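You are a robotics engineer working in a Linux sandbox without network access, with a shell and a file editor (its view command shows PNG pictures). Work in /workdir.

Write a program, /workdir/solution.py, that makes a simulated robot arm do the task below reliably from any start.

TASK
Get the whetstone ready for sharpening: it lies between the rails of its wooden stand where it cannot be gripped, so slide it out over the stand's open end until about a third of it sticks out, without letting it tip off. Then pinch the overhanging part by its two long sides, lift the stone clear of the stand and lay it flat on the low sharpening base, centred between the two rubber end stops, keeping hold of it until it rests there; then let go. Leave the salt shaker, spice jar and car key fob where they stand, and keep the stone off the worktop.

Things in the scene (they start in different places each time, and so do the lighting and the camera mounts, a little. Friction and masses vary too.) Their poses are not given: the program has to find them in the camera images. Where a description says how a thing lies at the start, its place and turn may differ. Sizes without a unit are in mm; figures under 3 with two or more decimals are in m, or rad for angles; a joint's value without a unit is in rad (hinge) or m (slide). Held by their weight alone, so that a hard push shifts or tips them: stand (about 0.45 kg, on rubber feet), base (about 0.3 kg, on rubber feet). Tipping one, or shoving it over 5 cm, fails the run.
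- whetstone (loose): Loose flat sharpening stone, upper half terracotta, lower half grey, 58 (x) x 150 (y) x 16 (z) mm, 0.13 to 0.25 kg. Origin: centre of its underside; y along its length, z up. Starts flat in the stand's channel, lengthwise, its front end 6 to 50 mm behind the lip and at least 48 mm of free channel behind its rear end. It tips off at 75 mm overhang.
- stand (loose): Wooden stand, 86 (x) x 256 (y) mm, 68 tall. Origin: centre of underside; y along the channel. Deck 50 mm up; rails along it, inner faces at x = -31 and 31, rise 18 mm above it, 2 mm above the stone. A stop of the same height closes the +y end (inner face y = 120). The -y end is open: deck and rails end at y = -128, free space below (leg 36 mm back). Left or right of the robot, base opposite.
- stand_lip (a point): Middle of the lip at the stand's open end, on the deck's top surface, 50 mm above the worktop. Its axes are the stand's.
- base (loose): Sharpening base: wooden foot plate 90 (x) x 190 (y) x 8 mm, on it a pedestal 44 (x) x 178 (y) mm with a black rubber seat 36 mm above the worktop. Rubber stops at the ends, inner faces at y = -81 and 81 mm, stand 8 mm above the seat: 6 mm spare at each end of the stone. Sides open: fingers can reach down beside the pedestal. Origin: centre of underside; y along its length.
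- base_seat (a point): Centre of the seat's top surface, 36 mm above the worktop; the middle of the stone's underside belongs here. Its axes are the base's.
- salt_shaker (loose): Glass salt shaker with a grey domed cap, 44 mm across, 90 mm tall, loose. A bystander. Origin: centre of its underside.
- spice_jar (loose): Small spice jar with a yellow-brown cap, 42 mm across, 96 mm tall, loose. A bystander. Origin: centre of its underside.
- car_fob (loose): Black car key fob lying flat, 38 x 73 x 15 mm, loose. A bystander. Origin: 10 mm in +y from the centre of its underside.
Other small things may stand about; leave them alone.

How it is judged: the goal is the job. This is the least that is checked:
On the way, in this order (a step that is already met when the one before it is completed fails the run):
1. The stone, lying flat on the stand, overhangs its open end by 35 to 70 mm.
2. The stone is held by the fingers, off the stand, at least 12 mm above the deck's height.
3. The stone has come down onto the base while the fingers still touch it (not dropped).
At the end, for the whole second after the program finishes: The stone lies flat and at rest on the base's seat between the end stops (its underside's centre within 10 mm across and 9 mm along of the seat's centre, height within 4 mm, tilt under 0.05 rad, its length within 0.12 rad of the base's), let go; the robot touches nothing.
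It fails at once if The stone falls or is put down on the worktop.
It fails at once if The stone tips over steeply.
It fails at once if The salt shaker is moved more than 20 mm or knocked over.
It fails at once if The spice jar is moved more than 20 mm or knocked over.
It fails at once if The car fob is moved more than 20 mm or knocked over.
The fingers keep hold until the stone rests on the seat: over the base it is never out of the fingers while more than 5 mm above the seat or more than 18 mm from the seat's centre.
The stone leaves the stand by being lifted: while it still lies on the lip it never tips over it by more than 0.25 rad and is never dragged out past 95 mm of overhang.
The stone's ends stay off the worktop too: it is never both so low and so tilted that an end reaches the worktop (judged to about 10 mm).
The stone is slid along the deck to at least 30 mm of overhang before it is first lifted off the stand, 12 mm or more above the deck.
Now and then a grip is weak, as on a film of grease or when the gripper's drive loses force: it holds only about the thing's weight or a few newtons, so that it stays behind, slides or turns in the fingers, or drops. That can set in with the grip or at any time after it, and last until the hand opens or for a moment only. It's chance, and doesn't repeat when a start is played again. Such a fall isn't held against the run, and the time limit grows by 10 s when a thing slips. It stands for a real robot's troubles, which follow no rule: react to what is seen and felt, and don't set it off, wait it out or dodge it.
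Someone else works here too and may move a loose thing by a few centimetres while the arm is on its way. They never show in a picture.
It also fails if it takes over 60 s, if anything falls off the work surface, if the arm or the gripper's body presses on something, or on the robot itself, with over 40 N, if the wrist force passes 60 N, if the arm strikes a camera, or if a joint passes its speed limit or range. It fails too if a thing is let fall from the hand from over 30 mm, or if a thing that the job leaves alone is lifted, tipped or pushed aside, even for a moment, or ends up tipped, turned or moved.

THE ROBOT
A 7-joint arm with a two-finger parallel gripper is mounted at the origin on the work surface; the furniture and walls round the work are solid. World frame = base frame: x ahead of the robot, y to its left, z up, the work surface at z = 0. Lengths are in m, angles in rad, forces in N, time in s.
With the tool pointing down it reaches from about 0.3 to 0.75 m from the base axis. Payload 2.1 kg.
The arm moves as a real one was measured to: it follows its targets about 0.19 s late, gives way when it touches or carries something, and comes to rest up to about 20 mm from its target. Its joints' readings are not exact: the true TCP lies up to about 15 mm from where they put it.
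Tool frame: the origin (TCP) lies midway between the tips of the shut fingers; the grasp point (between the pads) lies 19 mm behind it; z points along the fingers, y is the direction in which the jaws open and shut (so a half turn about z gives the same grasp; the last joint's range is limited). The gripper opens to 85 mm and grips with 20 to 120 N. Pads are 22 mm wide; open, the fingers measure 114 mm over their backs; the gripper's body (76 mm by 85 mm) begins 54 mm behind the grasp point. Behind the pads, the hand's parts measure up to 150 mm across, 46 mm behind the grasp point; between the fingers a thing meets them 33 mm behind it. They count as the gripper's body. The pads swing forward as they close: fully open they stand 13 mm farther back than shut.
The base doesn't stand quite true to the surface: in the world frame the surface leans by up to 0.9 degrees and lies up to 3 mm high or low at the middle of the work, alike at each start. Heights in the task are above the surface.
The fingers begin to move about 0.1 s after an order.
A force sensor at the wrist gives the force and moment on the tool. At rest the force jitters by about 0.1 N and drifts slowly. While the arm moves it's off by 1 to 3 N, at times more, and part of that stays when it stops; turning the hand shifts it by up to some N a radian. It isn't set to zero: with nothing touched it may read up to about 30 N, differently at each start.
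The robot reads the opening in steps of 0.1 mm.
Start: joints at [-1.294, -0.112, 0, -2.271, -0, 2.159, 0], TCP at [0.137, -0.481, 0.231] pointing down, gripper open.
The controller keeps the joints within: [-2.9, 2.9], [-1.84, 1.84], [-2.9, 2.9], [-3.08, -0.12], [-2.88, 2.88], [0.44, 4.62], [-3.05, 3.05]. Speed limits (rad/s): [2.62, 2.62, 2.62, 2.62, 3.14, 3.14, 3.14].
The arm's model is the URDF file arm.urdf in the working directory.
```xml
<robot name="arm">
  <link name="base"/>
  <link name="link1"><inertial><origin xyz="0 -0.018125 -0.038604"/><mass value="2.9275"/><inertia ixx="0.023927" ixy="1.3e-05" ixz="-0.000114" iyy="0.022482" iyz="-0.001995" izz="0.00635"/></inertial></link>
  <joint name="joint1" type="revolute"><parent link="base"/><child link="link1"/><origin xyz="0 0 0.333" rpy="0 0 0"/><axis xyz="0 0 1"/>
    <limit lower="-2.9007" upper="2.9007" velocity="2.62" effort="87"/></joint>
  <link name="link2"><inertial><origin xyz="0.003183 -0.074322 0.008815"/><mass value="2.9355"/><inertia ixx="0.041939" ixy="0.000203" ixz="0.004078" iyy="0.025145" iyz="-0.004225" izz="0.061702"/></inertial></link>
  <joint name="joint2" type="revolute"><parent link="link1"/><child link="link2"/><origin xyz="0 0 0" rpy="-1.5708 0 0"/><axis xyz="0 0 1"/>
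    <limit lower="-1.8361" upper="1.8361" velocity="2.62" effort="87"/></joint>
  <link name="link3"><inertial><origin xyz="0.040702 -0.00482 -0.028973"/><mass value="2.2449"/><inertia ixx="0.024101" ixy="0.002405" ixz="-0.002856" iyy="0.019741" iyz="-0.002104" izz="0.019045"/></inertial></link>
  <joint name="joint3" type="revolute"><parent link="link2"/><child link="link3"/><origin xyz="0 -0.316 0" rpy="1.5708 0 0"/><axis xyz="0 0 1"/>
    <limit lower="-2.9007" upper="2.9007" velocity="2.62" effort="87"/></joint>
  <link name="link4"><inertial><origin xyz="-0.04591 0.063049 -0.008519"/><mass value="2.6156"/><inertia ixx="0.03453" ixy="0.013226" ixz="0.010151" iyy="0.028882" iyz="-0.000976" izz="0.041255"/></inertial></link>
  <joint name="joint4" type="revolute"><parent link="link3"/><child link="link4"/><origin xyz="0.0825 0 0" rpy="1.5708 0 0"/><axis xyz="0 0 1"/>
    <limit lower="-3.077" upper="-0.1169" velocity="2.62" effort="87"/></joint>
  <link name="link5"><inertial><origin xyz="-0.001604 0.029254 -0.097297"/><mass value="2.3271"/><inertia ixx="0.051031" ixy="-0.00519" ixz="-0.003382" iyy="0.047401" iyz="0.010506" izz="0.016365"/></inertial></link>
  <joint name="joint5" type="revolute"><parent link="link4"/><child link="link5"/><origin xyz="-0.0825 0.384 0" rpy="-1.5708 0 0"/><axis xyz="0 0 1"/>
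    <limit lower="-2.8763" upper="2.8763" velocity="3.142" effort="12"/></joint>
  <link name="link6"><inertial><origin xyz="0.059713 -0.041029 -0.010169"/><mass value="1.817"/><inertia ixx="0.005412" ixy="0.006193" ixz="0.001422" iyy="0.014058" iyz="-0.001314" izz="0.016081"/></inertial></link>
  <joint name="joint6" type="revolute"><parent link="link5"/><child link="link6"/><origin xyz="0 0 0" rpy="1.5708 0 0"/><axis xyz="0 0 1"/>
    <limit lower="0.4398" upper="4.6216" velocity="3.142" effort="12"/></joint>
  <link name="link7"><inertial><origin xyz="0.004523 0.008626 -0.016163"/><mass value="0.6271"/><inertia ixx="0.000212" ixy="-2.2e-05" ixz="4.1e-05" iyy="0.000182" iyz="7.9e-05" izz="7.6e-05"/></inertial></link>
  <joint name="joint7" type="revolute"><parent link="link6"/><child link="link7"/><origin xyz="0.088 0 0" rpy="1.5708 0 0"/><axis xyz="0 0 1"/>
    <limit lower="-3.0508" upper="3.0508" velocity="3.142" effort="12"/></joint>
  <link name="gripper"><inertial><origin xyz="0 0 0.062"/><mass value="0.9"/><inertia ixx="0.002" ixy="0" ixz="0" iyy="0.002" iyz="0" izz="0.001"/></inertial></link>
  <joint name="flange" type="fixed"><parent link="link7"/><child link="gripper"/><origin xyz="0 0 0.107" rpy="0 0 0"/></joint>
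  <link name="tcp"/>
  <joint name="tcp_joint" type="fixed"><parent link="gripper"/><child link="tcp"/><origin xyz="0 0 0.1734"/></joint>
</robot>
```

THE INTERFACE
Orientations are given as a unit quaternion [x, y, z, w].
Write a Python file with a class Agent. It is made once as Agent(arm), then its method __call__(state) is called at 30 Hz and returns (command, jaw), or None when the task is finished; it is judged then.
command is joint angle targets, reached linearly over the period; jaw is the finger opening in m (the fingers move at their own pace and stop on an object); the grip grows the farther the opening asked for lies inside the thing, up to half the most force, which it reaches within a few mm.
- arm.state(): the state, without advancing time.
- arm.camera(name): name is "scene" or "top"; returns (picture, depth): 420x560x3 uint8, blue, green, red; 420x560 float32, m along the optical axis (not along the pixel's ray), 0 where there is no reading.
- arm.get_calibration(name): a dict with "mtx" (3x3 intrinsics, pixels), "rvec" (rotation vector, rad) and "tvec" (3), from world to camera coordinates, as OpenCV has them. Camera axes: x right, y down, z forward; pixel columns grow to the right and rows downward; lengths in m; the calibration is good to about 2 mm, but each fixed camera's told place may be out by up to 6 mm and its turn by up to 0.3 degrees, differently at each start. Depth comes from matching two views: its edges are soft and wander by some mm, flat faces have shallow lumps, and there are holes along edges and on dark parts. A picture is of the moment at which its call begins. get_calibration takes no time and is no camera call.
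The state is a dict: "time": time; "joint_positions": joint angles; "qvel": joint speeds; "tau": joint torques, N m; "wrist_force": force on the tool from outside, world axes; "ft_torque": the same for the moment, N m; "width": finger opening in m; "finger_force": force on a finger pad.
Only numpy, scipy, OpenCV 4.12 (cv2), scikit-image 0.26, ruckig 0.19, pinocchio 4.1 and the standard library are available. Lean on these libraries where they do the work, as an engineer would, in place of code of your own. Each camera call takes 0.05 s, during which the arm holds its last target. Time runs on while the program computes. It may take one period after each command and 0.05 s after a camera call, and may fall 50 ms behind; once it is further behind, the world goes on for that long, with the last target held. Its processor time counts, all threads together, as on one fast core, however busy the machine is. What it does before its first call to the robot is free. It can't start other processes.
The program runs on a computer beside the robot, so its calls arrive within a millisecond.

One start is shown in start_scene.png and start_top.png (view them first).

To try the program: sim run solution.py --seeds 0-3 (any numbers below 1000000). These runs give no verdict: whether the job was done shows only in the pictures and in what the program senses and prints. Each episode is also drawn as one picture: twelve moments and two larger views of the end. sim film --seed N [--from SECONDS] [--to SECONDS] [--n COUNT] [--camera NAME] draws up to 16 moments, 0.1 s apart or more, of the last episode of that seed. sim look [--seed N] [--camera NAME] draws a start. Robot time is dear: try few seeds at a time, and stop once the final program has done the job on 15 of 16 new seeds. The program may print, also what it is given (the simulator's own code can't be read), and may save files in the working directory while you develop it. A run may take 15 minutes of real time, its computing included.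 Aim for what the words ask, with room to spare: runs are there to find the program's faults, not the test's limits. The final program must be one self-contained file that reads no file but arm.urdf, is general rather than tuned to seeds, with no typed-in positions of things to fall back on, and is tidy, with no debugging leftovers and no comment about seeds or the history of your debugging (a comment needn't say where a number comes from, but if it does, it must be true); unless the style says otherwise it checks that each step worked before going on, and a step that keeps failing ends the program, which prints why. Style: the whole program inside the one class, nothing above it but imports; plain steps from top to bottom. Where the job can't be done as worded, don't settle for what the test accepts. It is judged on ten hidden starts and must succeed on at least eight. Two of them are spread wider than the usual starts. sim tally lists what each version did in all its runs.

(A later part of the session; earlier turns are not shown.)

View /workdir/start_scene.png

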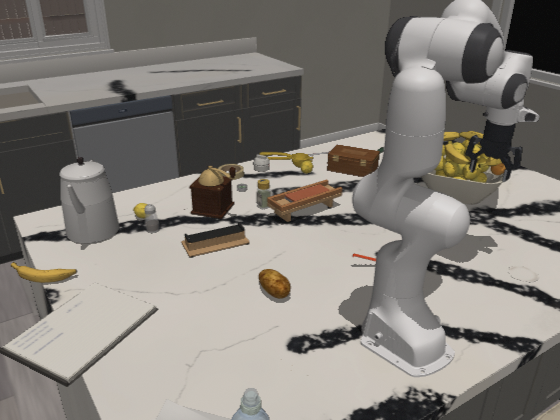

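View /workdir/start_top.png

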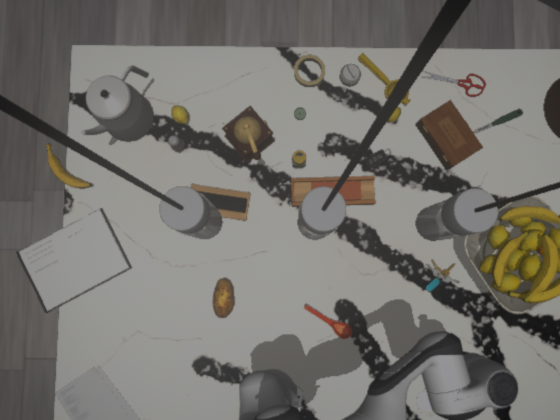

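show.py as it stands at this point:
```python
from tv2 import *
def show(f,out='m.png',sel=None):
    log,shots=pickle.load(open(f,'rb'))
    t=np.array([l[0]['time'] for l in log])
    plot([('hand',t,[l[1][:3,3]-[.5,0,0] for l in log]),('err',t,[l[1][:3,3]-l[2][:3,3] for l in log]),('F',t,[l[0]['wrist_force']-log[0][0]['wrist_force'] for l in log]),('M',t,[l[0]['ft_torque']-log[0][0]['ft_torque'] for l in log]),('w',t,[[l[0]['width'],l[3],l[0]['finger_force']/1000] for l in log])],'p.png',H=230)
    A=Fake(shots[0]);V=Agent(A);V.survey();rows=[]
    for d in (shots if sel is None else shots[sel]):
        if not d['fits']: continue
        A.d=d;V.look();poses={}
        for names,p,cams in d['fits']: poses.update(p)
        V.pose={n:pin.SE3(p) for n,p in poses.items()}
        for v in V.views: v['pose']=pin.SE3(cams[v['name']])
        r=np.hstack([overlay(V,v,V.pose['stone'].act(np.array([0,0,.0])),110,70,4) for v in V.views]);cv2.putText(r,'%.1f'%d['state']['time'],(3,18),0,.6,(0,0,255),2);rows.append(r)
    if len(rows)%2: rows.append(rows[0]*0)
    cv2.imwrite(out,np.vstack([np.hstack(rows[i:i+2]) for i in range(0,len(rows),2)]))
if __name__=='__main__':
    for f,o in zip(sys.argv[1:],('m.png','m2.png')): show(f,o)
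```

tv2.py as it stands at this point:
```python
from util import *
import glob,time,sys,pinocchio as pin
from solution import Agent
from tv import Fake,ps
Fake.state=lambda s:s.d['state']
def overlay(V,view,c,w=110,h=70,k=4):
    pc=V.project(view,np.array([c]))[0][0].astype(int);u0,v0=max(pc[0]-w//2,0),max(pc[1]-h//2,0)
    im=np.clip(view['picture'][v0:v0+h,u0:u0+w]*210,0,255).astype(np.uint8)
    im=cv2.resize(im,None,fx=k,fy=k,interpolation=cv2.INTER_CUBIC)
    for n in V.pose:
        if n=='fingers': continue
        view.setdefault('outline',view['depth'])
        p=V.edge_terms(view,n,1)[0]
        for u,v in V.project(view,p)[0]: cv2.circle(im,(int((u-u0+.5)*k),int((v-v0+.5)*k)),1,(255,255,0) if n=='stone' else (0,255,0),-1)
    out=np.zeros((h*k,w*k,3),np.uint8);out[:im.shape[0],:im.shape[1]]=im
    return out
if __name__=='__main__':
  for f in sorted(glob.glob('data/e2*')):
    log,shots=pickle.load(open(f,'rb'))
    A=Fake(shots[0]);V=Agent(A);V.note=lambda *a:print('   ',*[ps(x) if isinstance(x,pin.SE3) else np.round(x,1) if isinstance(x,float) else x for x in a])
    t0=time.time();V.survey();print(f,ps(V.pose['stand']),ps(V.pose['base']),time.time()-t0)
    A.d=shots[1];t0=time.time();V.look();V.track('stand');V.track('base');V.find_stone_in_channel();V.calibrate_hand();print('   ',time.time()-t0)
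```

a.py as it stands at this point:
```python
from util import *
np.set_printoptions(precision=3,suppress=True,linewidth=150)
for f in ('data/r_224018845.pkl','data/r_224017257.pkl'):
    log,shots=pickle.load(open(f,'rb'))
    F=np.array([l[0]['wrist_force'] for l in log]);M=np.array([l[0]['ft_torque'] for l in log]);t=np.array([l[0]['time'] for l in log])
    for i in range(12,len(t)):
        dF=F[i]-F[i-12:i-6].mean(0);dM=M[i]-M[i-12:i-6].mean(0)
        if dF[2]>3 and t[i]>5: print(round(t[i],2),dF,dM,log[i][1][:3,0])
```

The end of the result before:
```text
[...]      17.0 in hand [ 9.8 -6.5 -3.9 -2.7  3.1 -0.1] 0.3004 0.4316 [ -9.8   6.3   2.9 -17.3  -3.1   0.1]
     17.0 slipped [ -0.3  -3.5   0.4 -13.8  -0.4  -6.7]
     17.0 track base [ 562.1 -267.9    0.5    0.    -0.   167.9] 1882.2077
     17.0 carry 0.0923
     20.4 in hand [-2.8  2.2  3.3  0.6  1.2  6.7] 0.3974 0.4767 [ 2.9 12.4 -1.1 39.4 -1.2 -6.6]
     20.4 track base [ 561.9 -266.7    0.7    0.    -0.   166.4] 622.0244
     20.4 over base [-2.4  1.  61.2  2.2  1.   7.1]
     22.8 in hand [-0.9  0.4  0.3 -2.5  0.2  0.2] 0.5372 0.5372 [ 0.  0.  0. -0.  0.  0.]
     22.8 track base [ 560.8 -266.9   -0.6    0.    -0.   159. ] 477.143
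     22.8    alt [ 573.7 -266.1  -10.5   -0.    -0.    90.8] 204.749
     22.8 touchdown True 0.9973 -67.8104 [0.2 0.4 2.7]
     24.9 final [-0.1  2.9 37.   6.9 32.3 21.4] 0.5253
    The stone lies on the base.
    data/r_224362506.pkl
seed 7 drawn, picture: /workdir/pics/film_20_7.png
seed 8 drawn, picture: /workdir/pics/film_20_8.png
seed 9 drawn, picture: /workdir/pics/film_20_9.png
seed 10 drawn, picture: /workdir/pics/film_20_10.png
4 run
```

```bash
cd /workdir; sed -i 's/if not d\[.fits.\]: continue/if not d["fits"] or not d["fits"][0][0]: continue/' show.py; python3 show.py data/r_224368390.pkl data/r_224369767.pkl
```

View /workdir/m.png

View /workdir/m2.png

View /workdir/p.png

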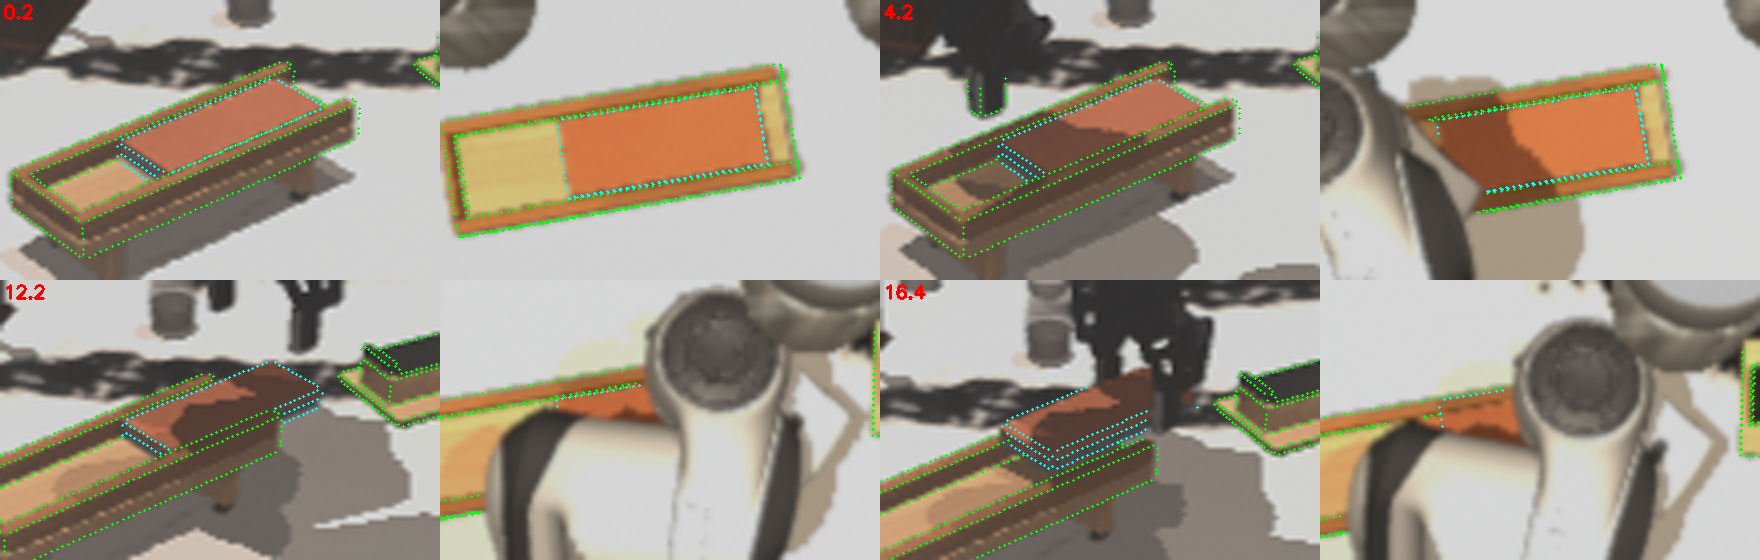

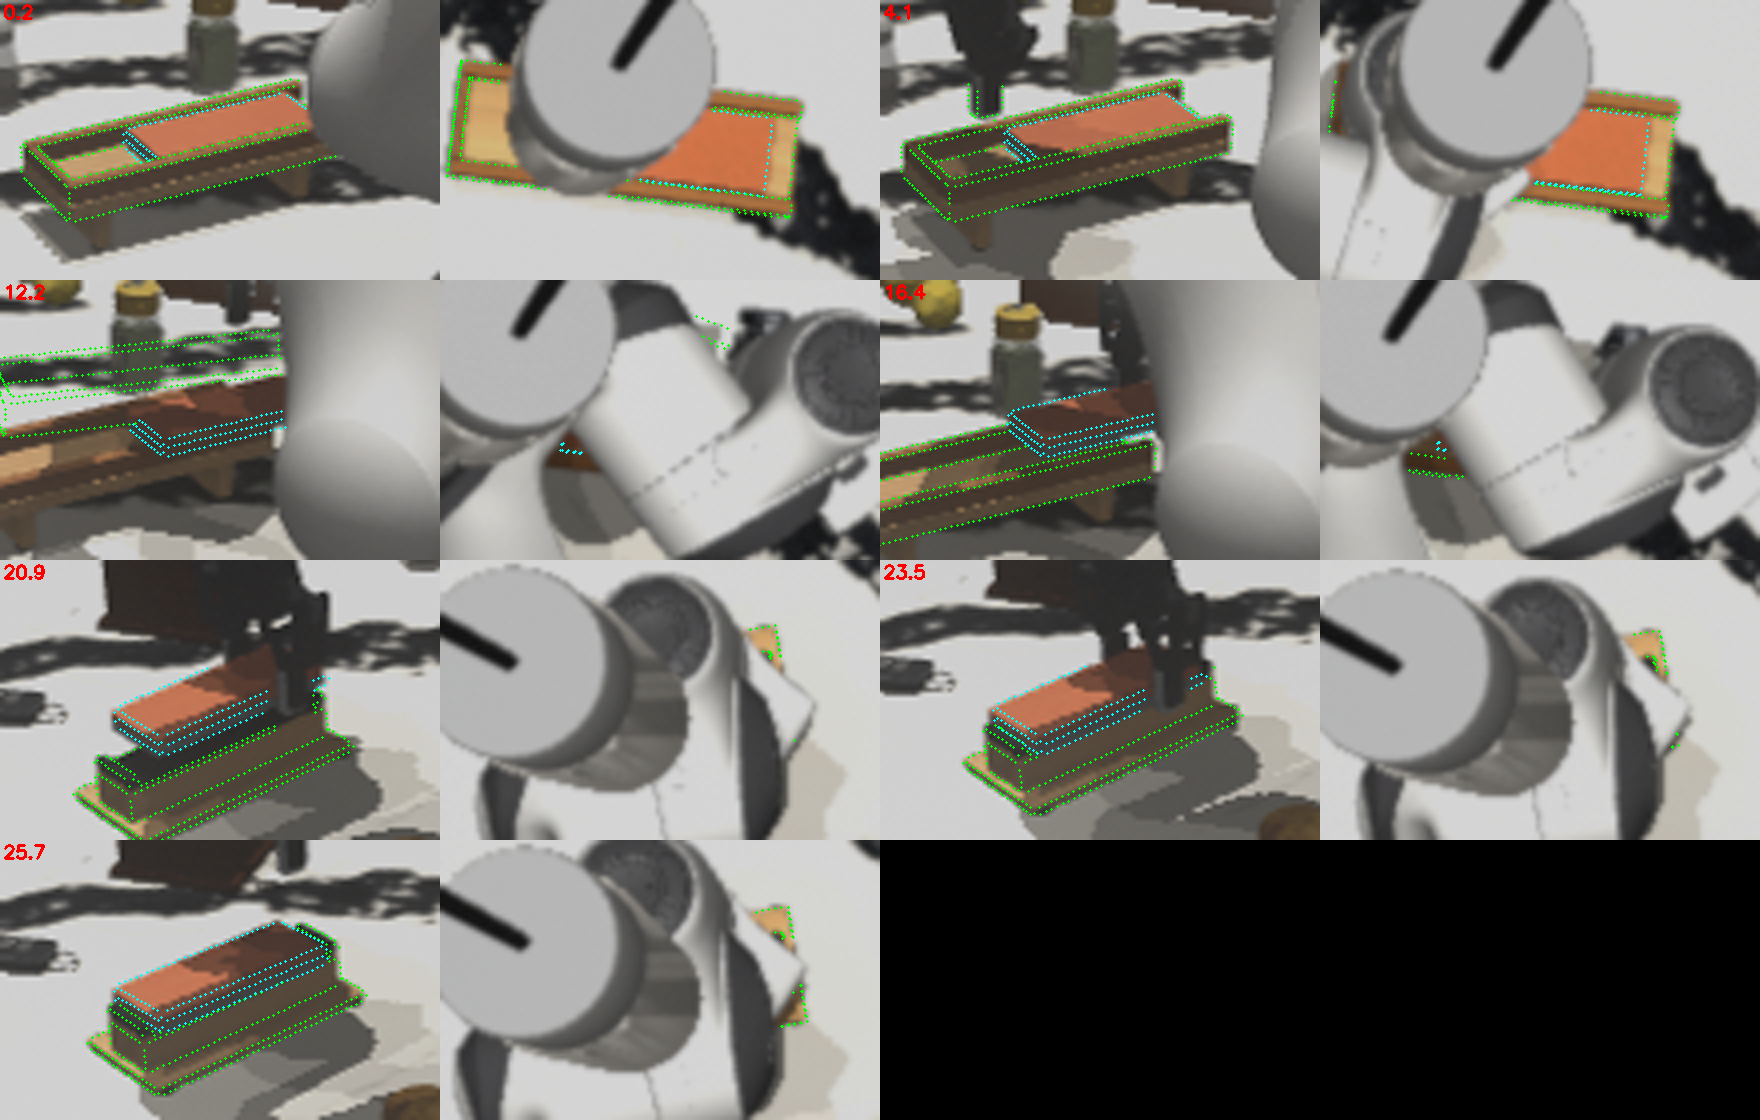

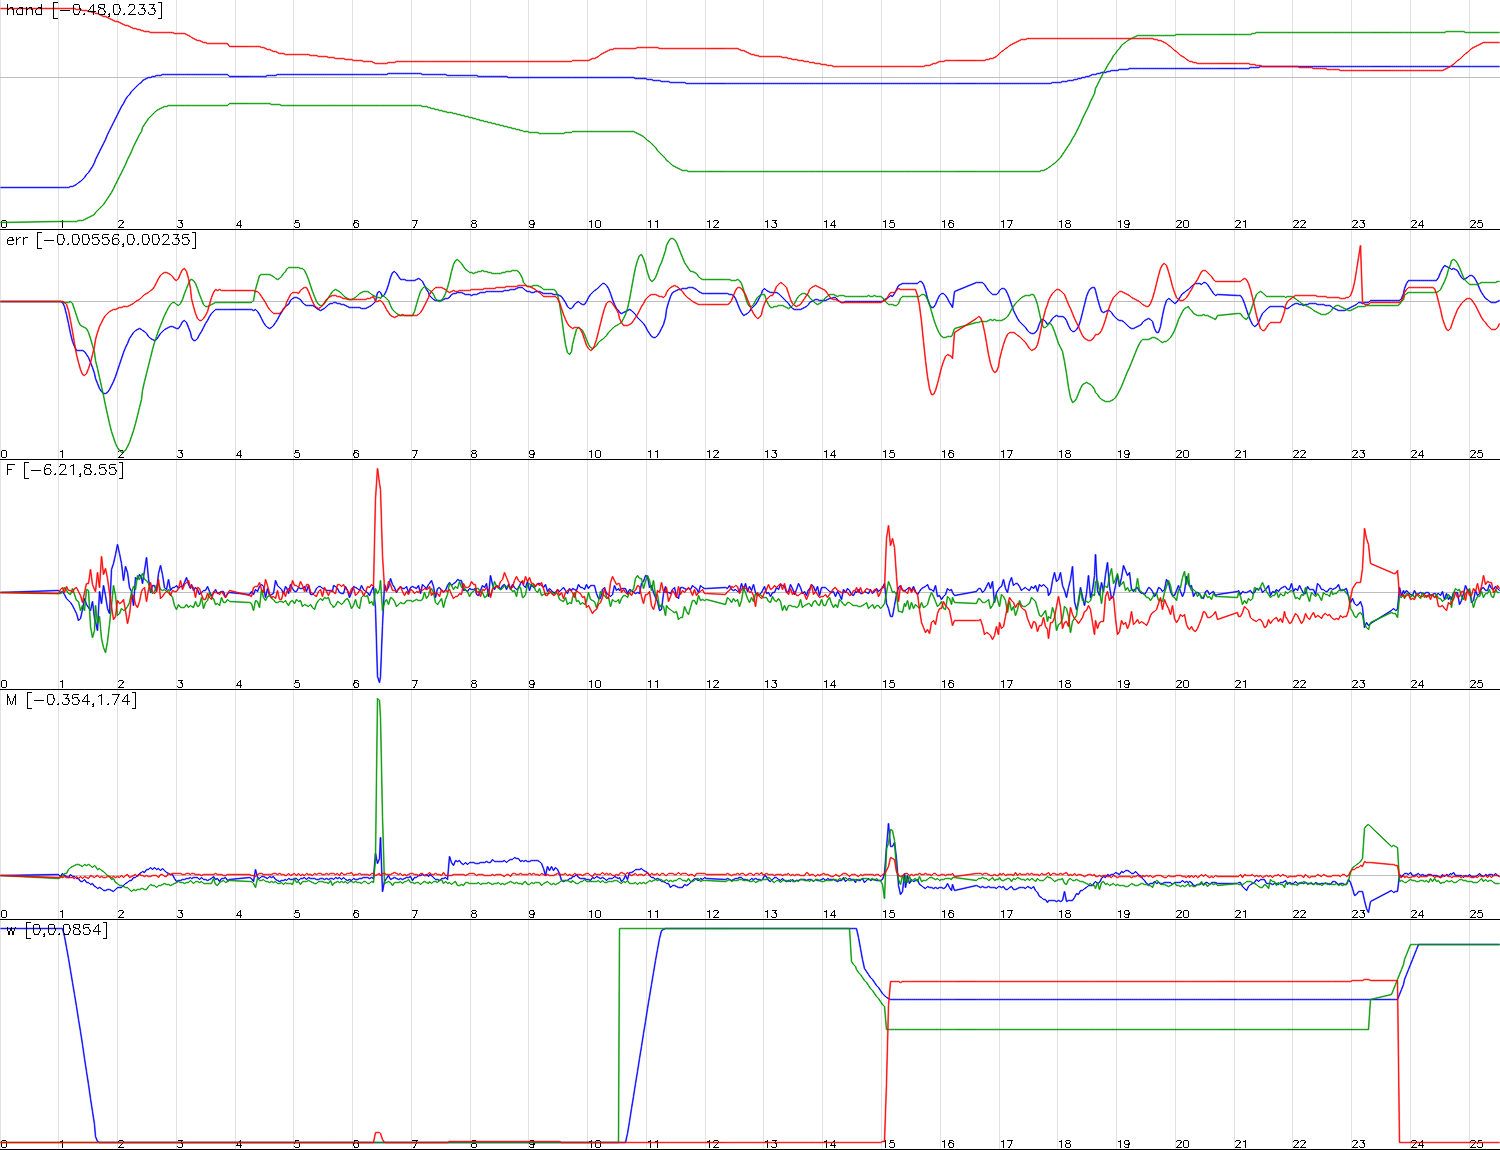

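```bash
cd /workdir; cat > a.py <<'E'
from tv2 import *
rows=[];r2=[]
for f in ('data/r_224369767.pkl','data/r_224362506.pkl','data/r_224371884.pkl'):
    log,shots=pickle.load(open(f,'rb'))
    A=Fake(shots[0]);V=Agent(A);V.survey();row=[]
    def match(points,votes,w,l,near=None):
        c=((points[:,:2]-near.translation[:2])/.005+45).astype(int);k=((c>=0)&(c<90)).all(1);i=np.ravel_multi_index(c[k].T,(90,90))
        pl=(np.bincount(i,votes[k],8100)/np.maximum(np.bincount(i,None,8100),1)).reshape(90,90)
        row.append(cv2.resize((pl[::-1,::-1]*127+128).astype(np.uint8),None,fx=3,fy=3,interpolation=0));return 1,near
    V.match=match
    for i,n in ((0,'stand'),(1,'stand'),(2,'stand'),(0,'base'),(-3,'base'),(-2,'base')):
        A.d=shots[i];V.look();V.detect(n,V.pose[n])
    rows.append(np.hstack(row));row=[]
    for i in (3,-3,-1):
        d=shots[i];A.d=d;V.look();V.pose={n:pin.SE3(p) for n,p in d['fits'][-1][1].items() if n!='fingers'};v=V.views[0]
        if i==-1:
            s=V.pose['base'].actInv(V.pose['stone']);V.pose['stone']=V.pose['base']*V.flat_pose(*s.translation[:2],.036,0)
        pc=V.project(v,V.pose['stone'].translation[None])[0][0].astype(int)
        px=np.mgrid[pc[0]-35:pc[0]+35,pc[1]-22:pc[1]+28].reshape(2,-1).T;dep=V.cast(v,px)[0];e=(v['depth'][px[:,1],px[:,0]]-dep).reshape(70,50).T
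        im=cv2.applyColorMap(np.clip(e/.02*127+128,0,255).astype(np.uint8),cv2.COLORMAP_JET);im[e<-1]=0;row.append(cv2.resize(im,None,fx=7,fy=7,interpolation=0))
    r2.append(np.hstack(row))
cv2.imwrite('m.png',np.vstack(rows));cv2.imwrite('m2.png',np.vstack(r2))
E
python3 a.py
```

View /workdir/m.png

View /workdir/m2.png

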